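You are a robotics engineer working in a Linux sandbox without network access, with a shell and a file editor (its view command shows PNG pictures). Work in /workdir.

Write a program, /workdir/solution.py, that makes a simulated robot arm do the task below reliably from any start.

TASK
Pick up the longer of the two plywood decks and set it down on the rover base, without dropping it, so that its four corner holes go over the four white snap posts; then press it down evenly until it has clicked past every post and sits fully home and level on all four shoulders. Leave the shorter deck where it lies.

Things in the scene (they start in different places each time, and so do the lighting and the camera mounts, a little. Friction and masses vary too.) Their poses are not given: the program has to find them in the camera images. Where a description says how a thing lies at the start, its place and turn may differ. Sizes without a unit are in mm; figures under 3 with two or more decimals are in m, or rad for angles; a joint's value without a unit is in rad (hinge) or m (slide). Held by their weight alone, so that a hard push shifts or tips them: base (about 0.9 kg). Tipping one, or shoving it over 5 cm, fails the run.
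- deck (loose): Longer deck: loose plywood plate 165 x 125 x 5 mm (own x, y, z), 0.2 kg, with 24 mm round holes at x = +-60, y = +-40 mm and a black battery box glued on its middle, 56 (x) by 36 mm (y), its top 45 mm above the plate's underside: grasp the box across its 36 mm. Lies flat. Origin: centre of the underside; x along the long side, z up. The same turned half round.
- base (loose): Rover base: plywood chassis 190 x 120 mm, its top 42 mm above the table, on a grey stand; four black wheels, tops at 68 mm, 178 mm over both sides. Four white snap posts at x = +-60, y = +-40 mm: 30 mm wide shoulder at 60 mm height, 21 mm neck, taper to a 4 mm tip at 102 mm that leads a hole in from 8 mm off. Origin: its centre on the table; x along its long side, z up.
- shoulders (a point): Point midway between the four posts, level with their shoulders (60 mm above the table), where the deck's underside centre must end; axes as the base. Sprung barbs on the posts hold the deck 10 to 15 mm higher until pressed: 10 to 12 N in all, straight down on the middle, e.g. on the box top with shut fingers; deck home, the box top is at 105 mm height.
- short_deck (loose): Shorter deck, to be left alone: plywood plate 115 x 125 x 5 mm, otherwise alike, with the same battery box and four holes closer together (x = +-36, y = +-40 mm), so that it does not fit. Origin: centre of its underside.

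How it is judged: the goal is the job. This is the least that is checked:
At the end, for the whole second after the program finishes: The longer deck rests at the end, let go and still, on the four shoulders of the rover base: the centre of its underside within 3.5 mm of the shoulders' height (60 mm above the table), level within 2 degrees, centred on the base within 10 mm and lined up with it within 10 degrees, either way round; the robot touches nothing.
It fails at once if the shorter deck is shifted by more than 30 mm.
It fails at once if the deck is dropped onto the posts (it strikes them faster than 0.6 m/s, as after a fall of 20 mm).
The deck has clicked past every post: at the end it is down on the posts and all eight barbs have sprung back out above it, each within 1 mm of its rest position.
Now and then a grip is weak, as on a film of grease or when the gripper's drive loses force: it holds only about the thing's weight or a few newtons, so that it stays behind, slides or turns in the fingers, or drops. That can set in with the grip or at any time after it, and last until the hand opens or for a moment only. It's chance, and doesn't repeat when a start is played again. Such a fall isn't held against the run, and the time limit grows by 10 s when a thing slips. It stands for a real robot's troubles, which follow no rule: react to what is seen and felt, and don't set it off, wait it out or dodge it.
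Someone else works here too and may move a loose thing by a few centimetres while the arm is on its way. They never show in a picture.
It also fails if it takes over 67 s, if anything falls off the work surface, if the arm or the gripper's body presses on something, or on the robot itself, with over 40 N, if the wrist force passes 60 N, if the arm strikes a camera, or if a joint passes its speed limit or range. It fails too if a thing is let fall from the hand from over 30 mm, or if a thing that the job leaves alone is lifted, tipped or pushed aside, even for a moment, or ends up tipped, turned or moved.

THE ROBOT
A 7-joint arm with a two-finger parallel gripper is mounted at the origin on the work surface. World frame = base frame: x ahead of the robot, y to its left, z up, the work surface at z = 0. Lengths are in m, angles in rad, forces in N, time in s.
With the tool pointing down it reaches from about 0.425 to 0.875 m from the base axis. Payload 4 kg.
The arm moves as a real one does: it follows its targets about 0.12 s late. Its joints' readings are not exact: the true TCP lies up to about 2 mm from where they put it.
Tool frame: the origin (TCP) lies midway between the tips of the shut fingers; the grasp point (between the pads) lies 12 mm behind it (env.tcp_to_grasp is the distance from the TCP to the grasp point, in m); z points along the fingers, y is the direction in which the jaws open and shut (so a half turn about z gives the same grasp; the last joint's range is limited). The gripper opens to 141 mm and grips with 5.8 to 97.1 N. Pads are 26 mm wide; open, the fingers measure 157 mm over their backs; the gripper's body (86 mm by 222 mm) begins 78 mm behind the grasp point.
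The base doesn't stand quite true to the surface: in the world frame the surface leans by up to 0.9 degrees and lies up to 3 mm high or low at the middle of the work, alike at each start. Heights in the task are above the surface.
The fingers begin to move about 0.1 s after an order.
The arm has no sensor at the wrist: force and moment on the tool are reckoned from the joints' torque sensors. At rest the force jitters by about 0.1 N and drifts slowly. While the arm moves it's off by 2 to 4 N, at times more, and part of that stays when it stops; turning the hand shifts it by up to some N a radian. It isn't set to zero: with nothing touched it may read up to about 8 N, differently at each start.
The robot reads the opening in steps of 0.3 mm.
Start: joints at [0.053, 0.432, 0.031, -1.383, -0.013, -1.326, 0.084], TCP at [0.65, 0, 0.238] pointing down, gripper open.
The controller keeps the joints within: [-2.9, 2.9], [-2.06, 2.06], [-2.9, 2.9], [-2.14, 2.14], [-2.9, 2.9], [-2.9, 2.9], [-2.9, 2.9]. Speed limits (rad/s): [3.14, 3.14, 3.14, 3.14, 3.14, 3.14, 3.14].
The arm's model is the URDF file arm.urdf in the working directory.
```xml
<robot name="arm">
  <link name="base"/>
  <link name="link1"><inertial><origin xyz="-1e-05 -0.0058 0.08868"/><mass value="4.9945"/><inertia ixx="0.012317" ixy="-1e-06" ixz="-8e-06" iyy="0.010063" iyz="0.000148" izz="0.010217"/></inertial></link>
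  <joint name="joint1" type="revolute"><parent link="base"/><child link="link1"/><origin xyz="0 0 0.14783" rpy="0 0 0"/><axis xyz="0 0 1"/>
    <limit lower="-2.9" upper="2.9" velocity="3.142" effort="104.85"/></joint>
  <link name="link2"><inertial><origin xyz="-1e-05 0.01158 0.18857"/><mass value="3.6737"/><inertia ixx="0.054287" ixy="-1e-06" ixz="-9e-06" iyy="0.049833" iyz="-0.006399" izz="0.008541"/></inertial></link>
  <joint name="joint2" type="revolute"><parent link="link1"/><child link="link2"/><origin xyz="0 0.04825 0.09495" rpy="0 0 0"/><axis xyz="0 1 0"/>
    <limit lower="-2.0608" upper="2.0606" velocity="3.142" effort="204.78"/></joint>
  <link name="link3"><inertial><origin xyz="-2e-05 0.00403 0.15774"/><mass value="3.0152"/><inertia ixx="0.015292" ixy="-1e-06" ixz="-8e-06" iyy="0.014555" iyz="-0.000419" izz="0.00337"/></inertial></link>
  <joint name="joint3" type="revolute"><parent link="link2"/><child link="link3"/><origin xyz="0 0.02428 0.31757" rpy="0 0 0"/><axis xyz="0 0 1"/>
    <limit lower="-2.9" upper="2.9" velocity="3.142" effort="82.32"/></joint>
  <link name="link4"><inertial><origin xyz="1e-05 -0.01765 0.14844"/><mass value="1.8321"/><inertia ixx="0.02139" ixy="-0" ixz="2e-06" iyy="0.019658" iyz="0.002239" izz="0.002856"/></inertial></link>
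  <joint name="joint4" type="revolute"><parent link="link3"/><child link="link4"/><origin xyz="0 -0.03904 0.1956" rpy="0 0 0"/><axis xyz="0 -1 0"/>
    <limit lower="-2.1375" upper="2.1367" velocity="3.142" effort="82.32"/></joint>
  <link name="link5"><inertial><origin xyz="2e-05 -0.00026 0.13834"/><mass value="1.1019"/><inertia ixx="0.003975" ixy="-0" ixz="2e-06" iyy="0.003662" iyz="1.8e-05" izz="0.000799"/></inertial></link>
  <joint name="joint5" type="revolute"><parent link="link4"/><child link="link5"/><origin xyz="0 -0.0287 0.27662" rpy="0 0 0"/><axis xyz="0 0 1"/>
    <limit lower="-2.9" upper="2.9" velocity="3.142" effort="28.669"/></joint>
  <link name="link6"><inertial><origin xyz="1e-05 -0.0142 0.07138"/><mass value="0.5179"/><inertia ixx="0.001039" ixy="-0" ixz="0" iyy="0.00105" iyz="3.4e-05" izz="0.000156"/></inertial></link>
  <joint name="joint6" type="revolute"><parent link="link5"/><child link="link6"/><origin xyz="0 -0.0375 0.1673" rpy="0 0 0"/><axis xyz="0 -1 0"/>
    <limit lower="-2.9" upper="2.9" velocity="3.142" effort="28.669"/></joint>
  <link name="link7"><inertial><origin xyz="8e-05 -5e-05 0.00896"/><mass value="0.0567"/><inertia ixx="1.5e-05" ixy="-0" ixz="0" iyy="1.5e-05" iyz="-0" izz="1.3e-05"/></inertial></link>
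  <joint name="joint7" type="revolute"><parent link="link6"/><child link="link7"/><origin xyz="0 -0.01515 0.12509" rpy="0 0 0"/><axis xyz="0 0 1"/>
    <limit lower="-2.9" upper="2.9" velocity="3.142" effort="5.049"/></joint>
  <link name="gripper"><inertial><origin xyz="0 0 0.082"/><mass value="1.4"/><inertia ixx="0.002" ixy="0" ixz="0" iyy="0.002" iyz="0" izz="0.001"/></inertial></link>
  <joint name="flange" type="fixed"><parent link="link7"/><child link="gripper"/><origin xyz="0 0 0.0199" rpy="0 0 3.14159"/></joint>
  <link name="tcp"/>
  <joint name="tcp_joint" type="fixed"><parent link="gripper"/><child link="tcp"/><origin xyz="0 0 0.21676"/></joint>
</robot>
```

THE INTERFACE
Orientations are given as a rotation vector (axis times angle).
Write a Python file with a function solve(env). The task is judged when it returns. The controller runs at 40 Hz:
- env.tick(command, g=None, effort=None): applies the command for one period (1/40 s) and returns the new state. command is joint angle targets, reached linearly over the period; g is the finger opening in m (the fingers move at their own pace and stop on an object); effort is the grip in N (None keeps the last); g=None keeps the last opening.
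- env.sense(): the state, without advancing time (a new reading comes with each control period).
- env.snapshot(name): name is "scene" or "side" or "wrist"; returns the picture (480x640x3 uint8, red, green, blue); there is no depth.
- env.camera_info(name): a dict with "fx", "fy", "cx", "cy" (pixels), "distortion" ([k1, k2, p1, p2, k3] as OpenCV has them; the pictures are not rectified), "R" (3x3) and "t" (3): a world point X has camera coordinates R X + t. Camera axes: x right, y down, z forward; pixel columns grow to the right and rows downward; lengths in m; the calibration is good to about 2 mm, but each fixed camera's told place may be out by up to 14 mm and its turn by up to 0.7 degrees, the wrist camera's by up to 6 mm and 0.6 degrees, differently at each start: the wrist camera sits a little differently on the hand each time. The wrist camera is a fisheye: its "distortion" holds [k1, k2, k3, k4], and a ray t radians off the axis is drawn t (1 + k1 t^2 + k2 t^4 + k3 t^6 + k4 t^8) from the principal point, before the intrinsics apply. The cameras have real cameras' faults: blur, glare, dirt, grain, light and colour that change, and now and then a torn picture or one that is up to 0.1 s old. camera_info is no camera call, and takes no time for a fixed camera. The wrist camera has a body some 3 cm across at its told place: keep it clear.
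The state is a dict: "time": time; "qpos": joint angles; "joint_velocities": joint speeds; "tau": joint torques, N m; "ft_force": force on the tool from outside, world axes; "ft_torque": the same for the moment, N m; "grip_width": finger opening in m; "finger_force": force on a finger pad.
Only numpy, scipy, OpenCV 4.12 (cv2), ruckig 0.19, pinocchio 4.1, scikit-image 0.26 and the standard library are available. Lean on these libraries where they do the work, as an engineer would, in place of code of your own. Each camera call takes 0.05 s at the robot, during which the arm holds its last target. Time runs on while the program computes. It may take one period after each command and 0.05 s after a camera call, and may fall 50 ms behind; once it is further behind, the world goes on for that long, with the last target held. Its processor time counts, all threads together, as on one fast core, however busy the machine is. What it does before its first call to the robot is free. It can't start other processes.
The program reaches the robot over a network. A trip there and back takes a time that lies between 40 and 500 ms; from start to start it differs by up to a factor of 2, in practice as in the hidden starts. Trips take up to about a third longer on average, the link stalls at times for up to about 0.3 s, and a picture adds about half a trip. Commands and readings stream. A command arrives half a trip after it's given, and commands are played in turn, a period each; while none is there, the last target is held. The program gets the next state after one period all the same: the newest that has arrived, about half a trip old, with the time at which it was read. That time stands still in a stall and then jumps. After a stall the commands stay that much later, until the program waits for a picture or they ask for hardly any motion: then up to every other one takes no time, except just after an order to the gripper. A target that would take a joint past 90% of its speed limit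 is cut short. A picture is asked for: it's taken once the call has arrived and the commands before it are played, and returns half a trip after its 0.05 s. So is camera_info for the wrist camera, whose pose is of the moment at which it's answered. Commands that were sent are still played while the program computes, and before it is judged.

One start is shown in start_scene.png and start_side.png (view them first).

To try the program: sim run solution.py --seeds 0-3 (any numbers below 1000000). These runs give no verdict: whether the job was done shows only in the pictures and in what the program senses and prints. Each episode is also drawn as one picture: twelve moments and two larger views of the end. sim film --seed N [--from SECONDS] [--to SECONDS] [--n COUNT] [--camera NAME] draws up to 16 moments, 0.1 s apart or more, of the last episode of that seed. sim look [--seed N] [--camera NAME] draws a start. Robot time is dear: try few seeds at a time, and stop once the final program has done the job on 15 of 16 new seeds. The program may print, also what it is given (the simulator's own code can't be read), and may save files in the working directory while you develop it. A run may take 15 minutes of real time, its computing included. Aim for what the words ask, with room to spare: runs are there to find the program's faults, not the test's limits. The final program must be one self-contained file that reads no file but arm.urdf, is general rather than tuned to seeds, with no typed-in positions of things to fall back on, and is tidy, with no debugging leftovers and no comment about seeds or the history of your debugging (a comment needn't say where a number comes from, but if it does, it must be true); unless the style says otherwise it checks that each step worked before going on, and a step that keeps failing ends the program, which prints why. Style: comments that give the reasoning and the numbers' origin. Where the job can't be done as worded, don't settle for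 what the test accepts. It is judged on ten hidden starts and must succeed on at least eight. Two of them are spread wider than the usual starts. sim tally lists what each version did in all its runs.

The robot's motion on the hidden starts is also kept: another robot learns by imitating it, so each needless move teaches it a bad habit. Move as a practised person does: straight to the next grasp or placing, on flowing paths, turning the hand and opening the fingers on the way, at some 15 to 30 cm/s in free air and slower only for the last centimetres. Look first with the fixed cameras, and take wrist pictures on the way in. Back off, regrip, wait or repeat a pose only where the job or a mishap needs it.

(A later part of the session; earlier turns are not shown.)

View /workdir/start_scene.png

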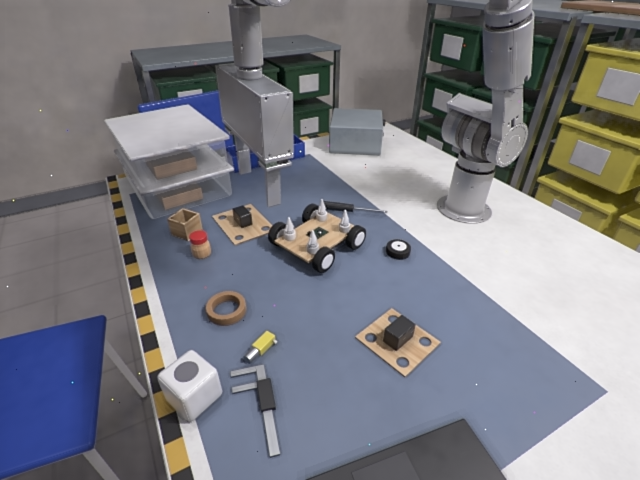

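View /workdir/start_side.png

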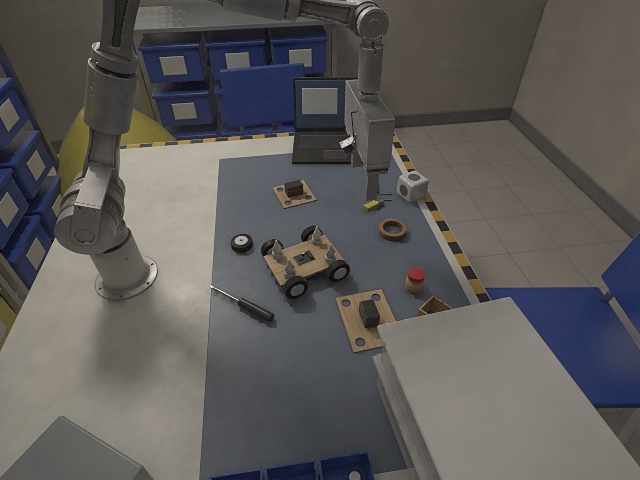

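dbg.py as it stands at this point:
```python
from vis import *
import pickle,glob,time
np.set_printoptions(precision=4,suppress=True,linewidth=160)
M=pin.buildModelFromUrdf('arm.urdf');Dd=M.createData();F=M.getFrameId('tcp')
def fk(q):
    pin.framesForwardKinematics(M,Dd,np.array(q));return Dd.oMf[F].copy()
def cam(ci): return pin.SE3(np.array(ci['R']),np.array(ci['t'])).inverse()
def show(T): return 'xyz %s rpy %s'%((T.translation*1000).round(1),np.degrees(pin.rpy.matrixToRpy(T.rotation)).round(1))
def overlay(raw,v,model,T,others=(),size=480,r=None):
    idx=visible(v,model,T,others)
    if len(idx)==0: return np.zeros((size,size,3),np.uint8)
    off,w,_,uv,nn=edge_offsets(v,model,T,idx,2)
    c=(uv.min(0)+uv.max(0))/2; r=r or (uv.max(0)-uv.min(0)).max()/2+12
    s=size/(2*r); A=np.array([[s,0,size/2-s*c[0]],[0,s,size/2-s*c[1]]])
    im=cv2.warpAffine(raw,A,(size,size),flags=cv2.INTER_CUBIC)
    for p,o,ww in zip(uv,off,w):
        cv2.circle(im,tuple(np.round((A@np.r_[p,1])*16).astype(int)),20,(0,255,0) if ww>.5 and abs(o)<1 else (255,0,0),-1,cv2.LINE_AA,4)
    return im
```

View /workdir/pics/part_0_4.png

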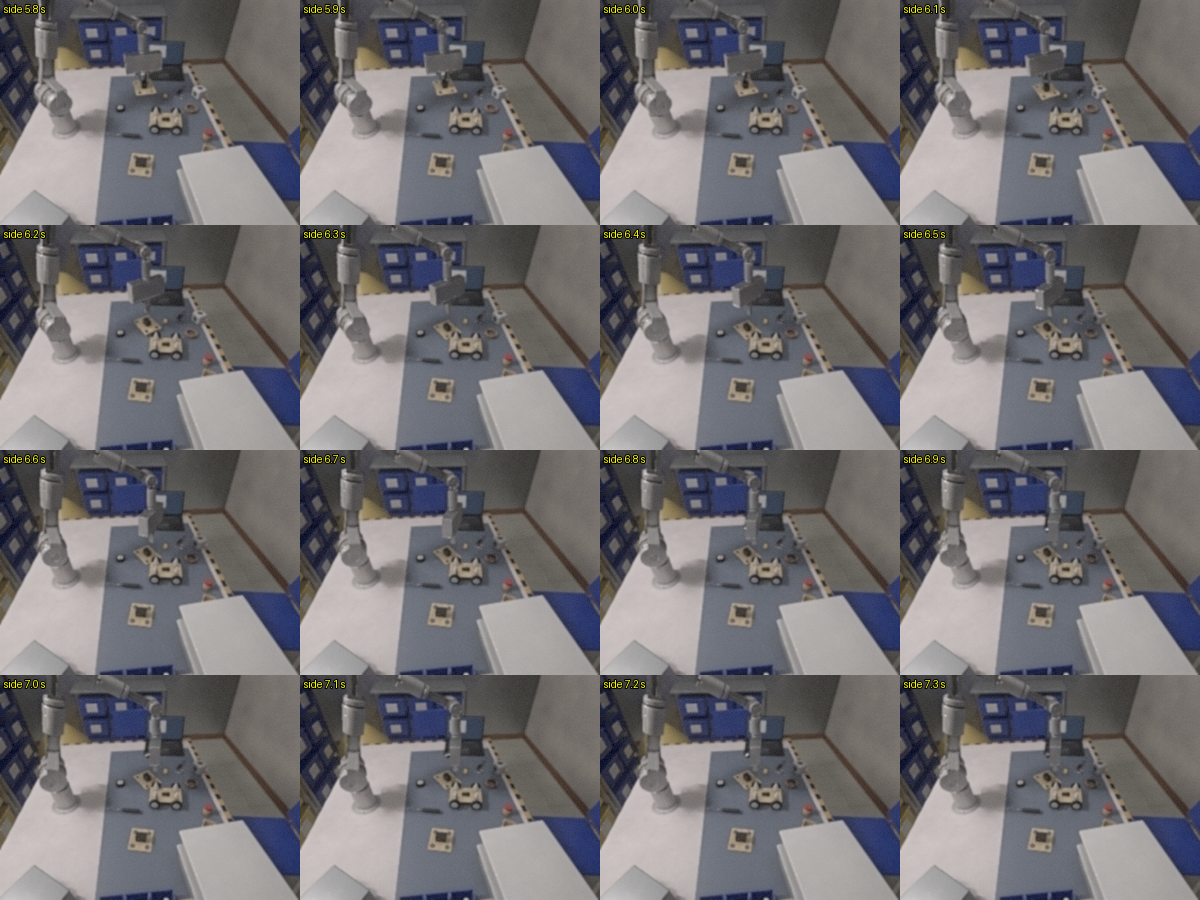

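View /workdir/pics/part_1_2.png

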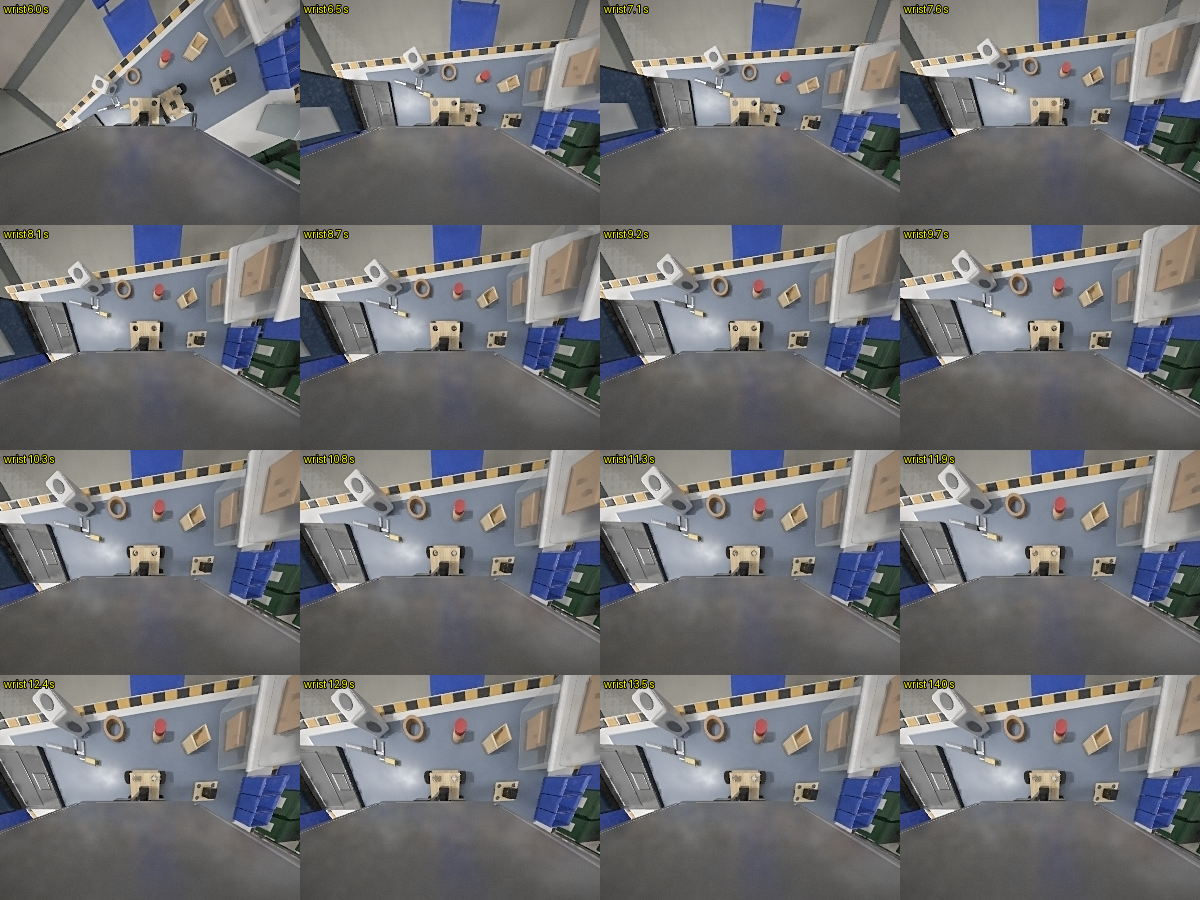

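```bash
cd /workdir; sim film --seed 2 --from 4.5 --to 6.0 --n 16 --camera scene; cat > t3.py <<'E'
from dbg import *
import scipy.optimize as so
# triangulate drawer-unit corners
o=pickle.load(open(sorted(glob.glob('data/probe*'))[0],'rb'))
cv2.imwrite('v.png',np.hstack([o['scene'][0],o['side'][0],o['wrist'][0]])[...,::-1])
E
python t3.py
```

View /workdir/pics/part_2_2.png

View /workdir/v.png

```text
picture: /workdir/pics/part_2_2.png
```

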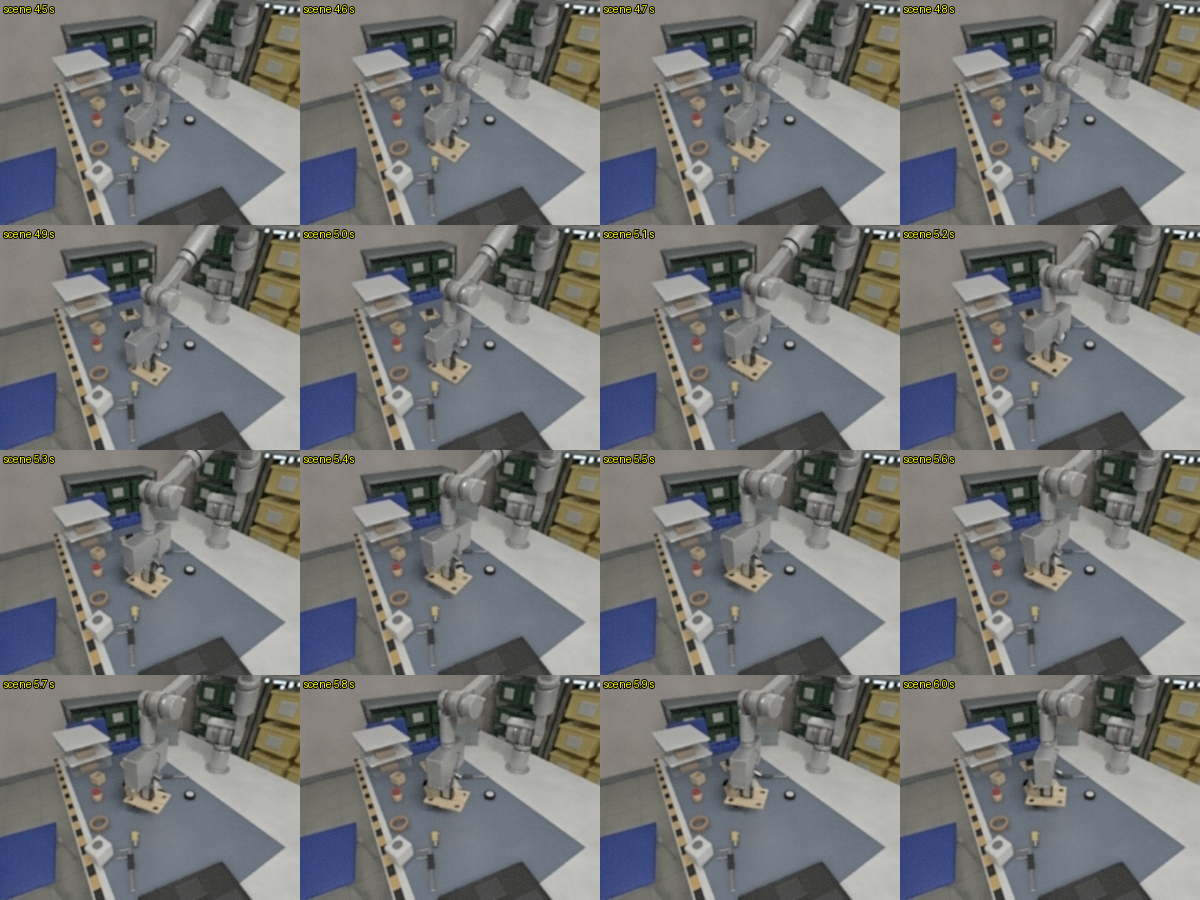

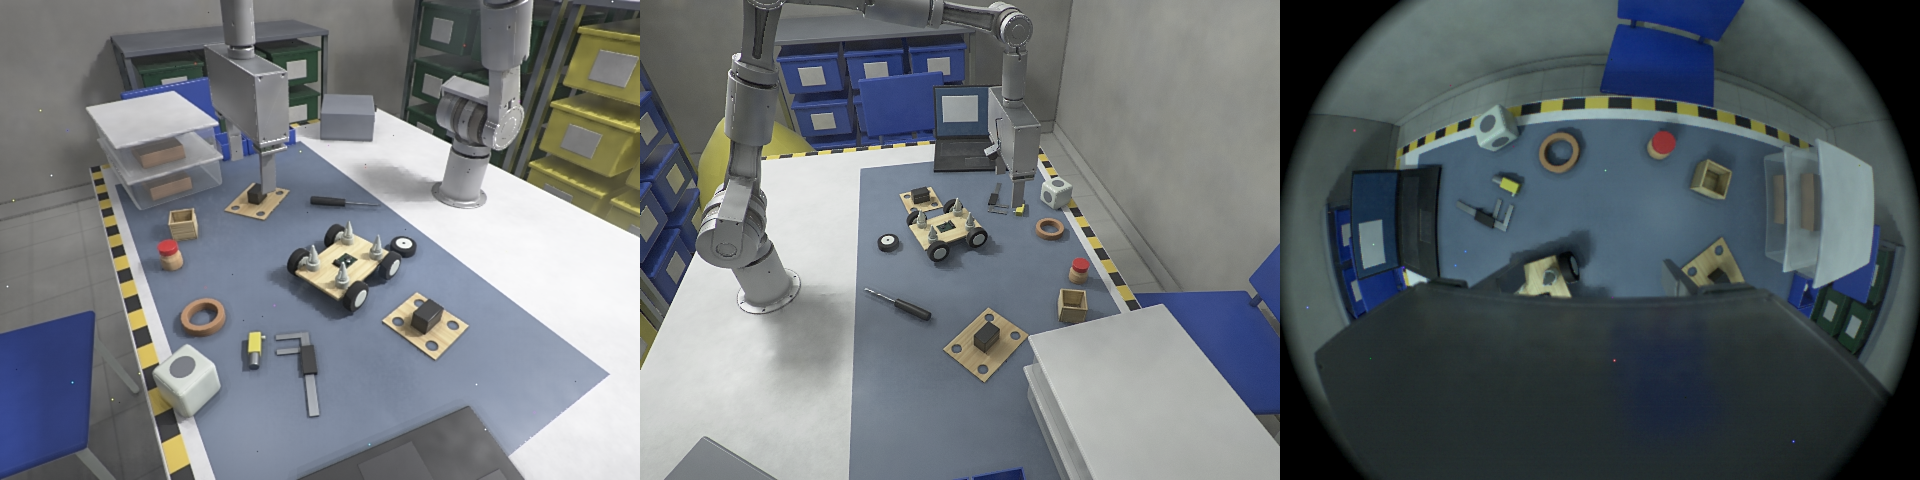

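```bash
cd /workdir; cat > t3.py <<'E'
from dbg import *
import scipy.optimize as so
o=pickle.load(open(sorted(glob.glob('data/probe*'))[0],'rb'))
vs=[View(o[n][0],o[n][1],cam(o[n][1])) for n in('scene','side')]
for a,b in(((221,124),(389,336)),((122,148),(523,306))):
    r=so.least_squares(lambda p:np.r_[vs[0].project(p[None])[0][0]-a,vs[1].project(p[None])[0][0]-b],[.7,-.4,.2]);print(r.x,r.fun)
# rover dimensions
S=[]
def views(L):
    ci,s0=L['info']['wrist']; mount=fk(s0['qpos']).inverse()*cam(ci)
    for n,im,s,k in L['pics']:
        H=fk(s['qpos']); yield n,im,View(im,L['info'][n][0],H*mount if n=='wrist' else cam(L['info'][n][0]),[(hand_model(s['grip_width']),H)])
L=pickle.load(open('data/run_217504602.pkl','rb')); V=list(views(L))
for i in (0,1,2,4,5,6,7,8): S.append((V[i][2],pose((.595,-.018,-.004),np.radians(-9)),V[i][1]))
L=pickle.load(open('data/run_217504601.pkl','rb')); V=list(views(L))
for i in (0,1): S.append((V[i][2],pose((.592,.086,-.004),np.radians(-11)),V[i][1]))
p=dict(wx=63,wr=30,wy=67,hub=19,px=46,py=32)
S=[(v,fit([v],base_model(**p),T,ON_TABLE)[0],im) for v,T,im in S]
def sc(p):
    m=base_model(**p);t=[]
    for v,T,_ in S:
        T=fit([v],m,T,ON_TABLE,spans=(2,2))[0];idx=visible(v,m,T);o,w=edge_offsets(v,m,T,idx,2)[:2];t.append((w*np.exp(-o**2/.5)).mean())
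    return np.mean(t)
for it in range(2):
  for k in p:
    r=[(sc({**p,k:p[k]+d}),p[k]+d) for d in(-3,-2,-1,0,1,2,3)];p[k]=max(r)[1];print(k,np.round(r,3).T)
m=base_model(**p)
ims=[]
for v,T,im in S:
    T,q,n=fit([v],m,T,ON_TABLE);print(show(T),q,n);ims.append(overlay(im,v,m,T,size=640))
cv2.imwrite('v.png',np.vstack([np.hstack(ims[2:5]),np.hstack(ims[5:8])])[...,::-1])
E
OMP_NUM_THREADS=1 python t3.py
```

View /workdir/v.png

```text
[ 0.591  -0.3956  0.1781] [-2.0595  0.1495 -1.3671 -0.0268]
[ 0.8599 -0.3781  0.1763] [-4.1884 -1.0632 -3.3009  1.2014]
wx [[ 0.594  0.661  0.683  0.658  0.602  0.54   0.507]
 [60.    61.    62.    63.    64.    65.    66.   ]]
wr [[ 0.554  0.587  0.639  0.683  0.692  0.635  0.568]
 [27.    28.    29.    30.    31.    32.    33.   ]]
wy [[ 0.681  0.677  0.683  0.692  0.704  0.699  0.685]
 [64.    65.    66.    67.    68.    69.    70.   ]]
hub [[ 0.676  0.681  0.691  0.704  0.711  0.706  0.693]
 [16.    17.    18.    19.    20.    21.    22.   ]]
px [[ 0.707  0.708  0.708  0.711  0.719  0.727  0.734]
 [43.    44.    45.    46.    47.    48.    49.   ]]
py [[ 0.723  0.726  0.729  0.734  0.742  0.75   0.752]
 [29.    30.    31.    32.    33.    34.    35.   ]]
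wx [[ 0.579  0.629  0.704  0.752  0.719  0.638  0.578]
 [59.    60.    61.    62.    63.    64.    65.   ]]
wr [[ 0.612  0.662  0.725  0.752  0.697  0.624  0.577]
 [28.    29.    30.    31.    32.    33.    34.   ]]
wy [[ 0.729  0.729  0.737  0.752  0.749  0.733  0.717]
 [65.    66.    67.    68.    69.    70.    71.   ]]
hub [[ 0.723  0.732  0.746  0.752  0.747  0.735  0.725]
 [17.    18.    19.    20.    21.    22.    23.   ]]
px [[ 0.729  0.735  0.746  0.752  0.753  0.744  0.738]
 [46.    47.    48.    49.    50.    51.    52.   ]]
py [[ 0.735  0.743  0.752  0.753  0.744  0.735  0.726]
 [32.    33.    34.    35.    36.    37.    38.   ]]
xyz [592.5 -20.6   3.3] rpy [-0.3  1.1 -9.2] 0.8683192 308
xyz [590.3 -20.4  -6. ] rpy [ 0.7  0.7 -9.2] 0.915178 318
xyz [592.5 -21.6 -12.5] rpy [  0.7   0.6 -10.7] 0.8339012 316
xyz [599.5 -14.1  -9.4] rpy [ 1.2  0.7 -9.4] 0.9244938 270
xyz [599.5 -19.2  -9.4] rpy [  0.1   0.5 -10.2] 0.90217394 184
xyz [600.2 -17.9  -9.4] rpy [  0.4   0.5 -10.2] 0.9018795 165
xyz [600.2 -17.8  -9.4] rpy [  0.5   0.5 -10.2] 0.89936715 165
xyz [600.2 -17.   -8.9] rpy [ -0.1   0.4 -10.1] 0.90909094 187
xyz [590.   87.7  -5.1] rpy [ -0.2   0.4 -11.5] 0.89630187 319
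xyz [594.8  87.2 -12.4] rpy [ -0.1   0.3 -11.9] 0.9093495 312
```

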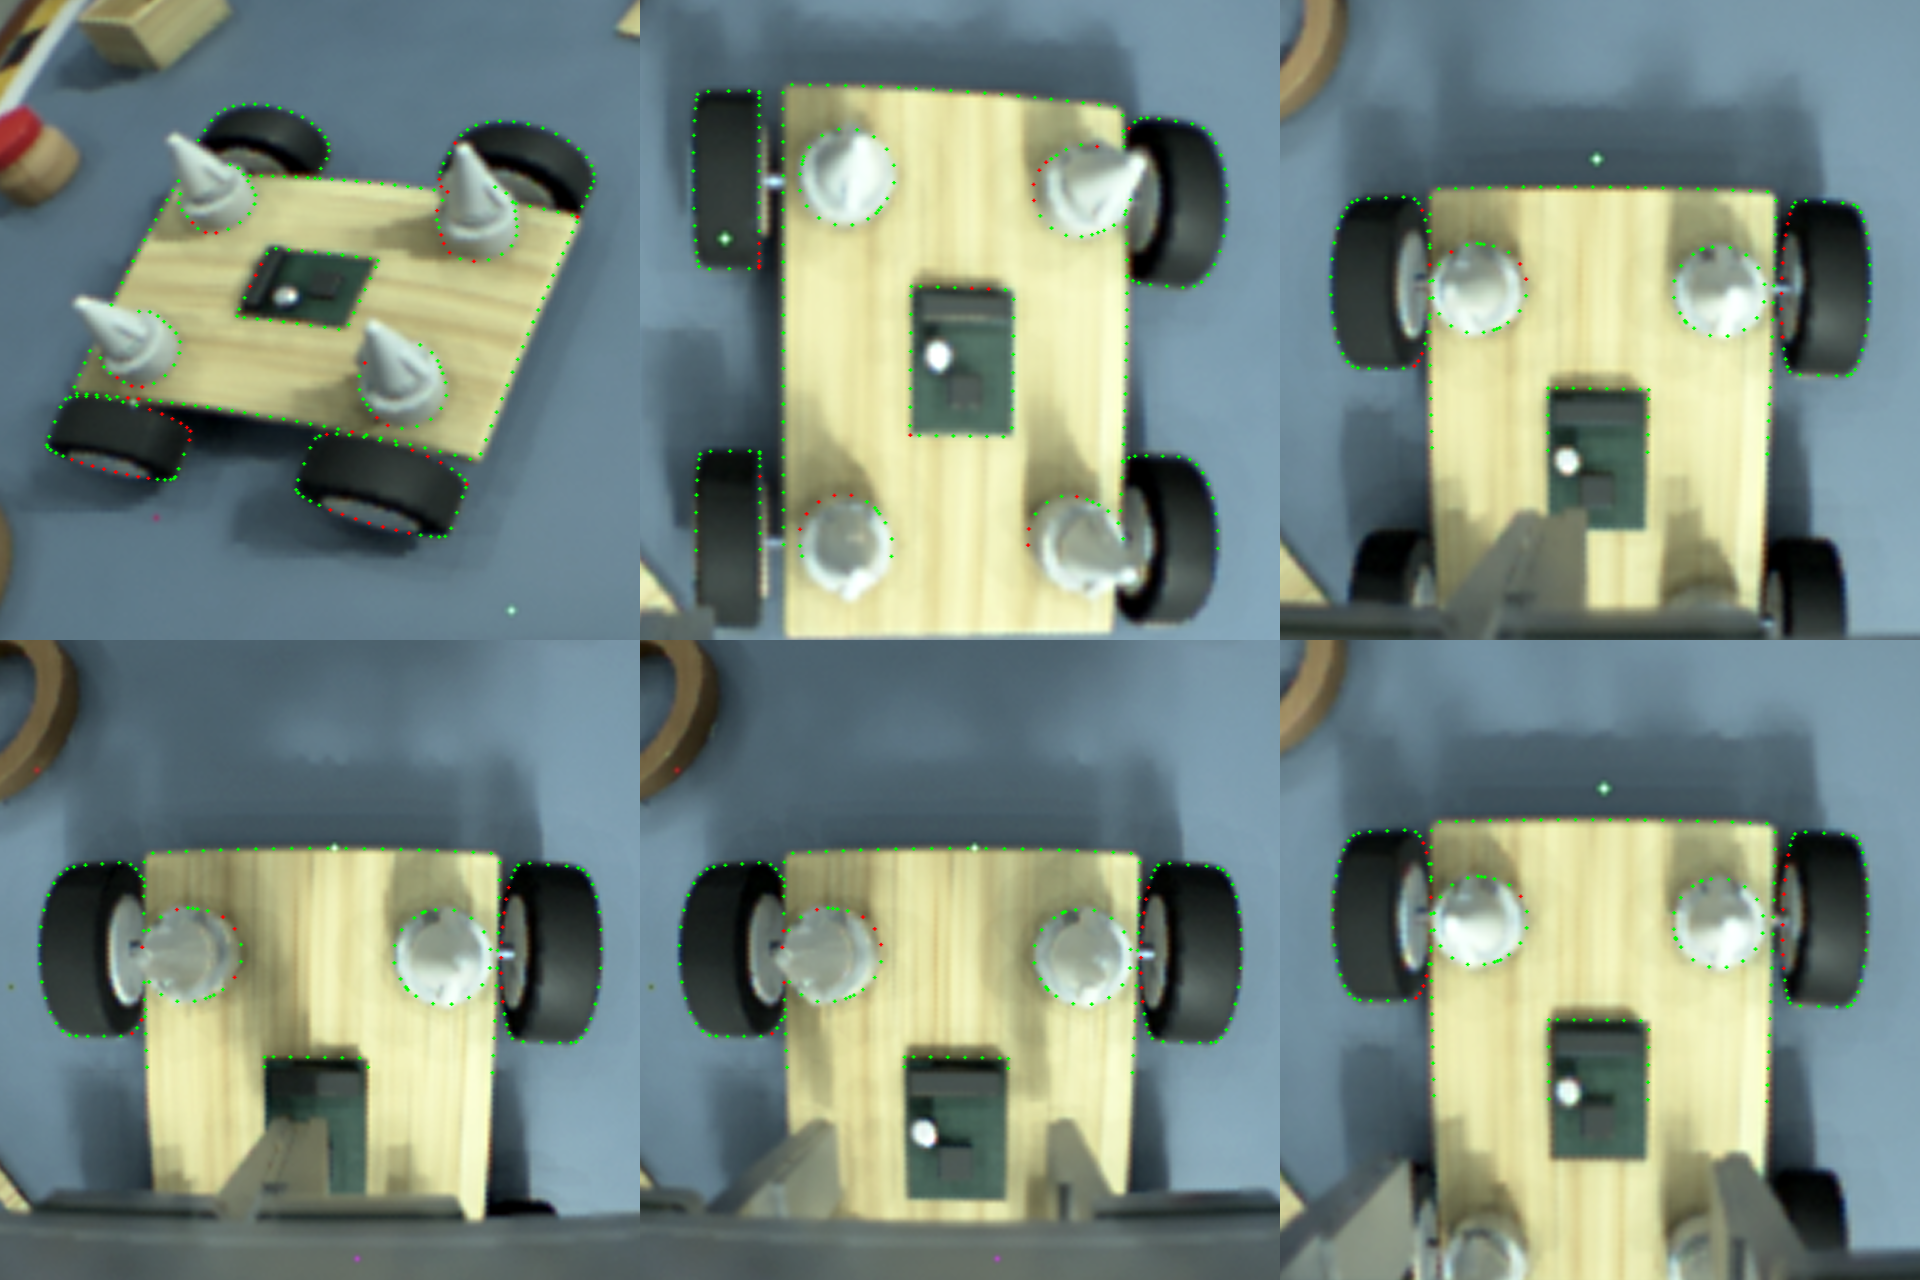

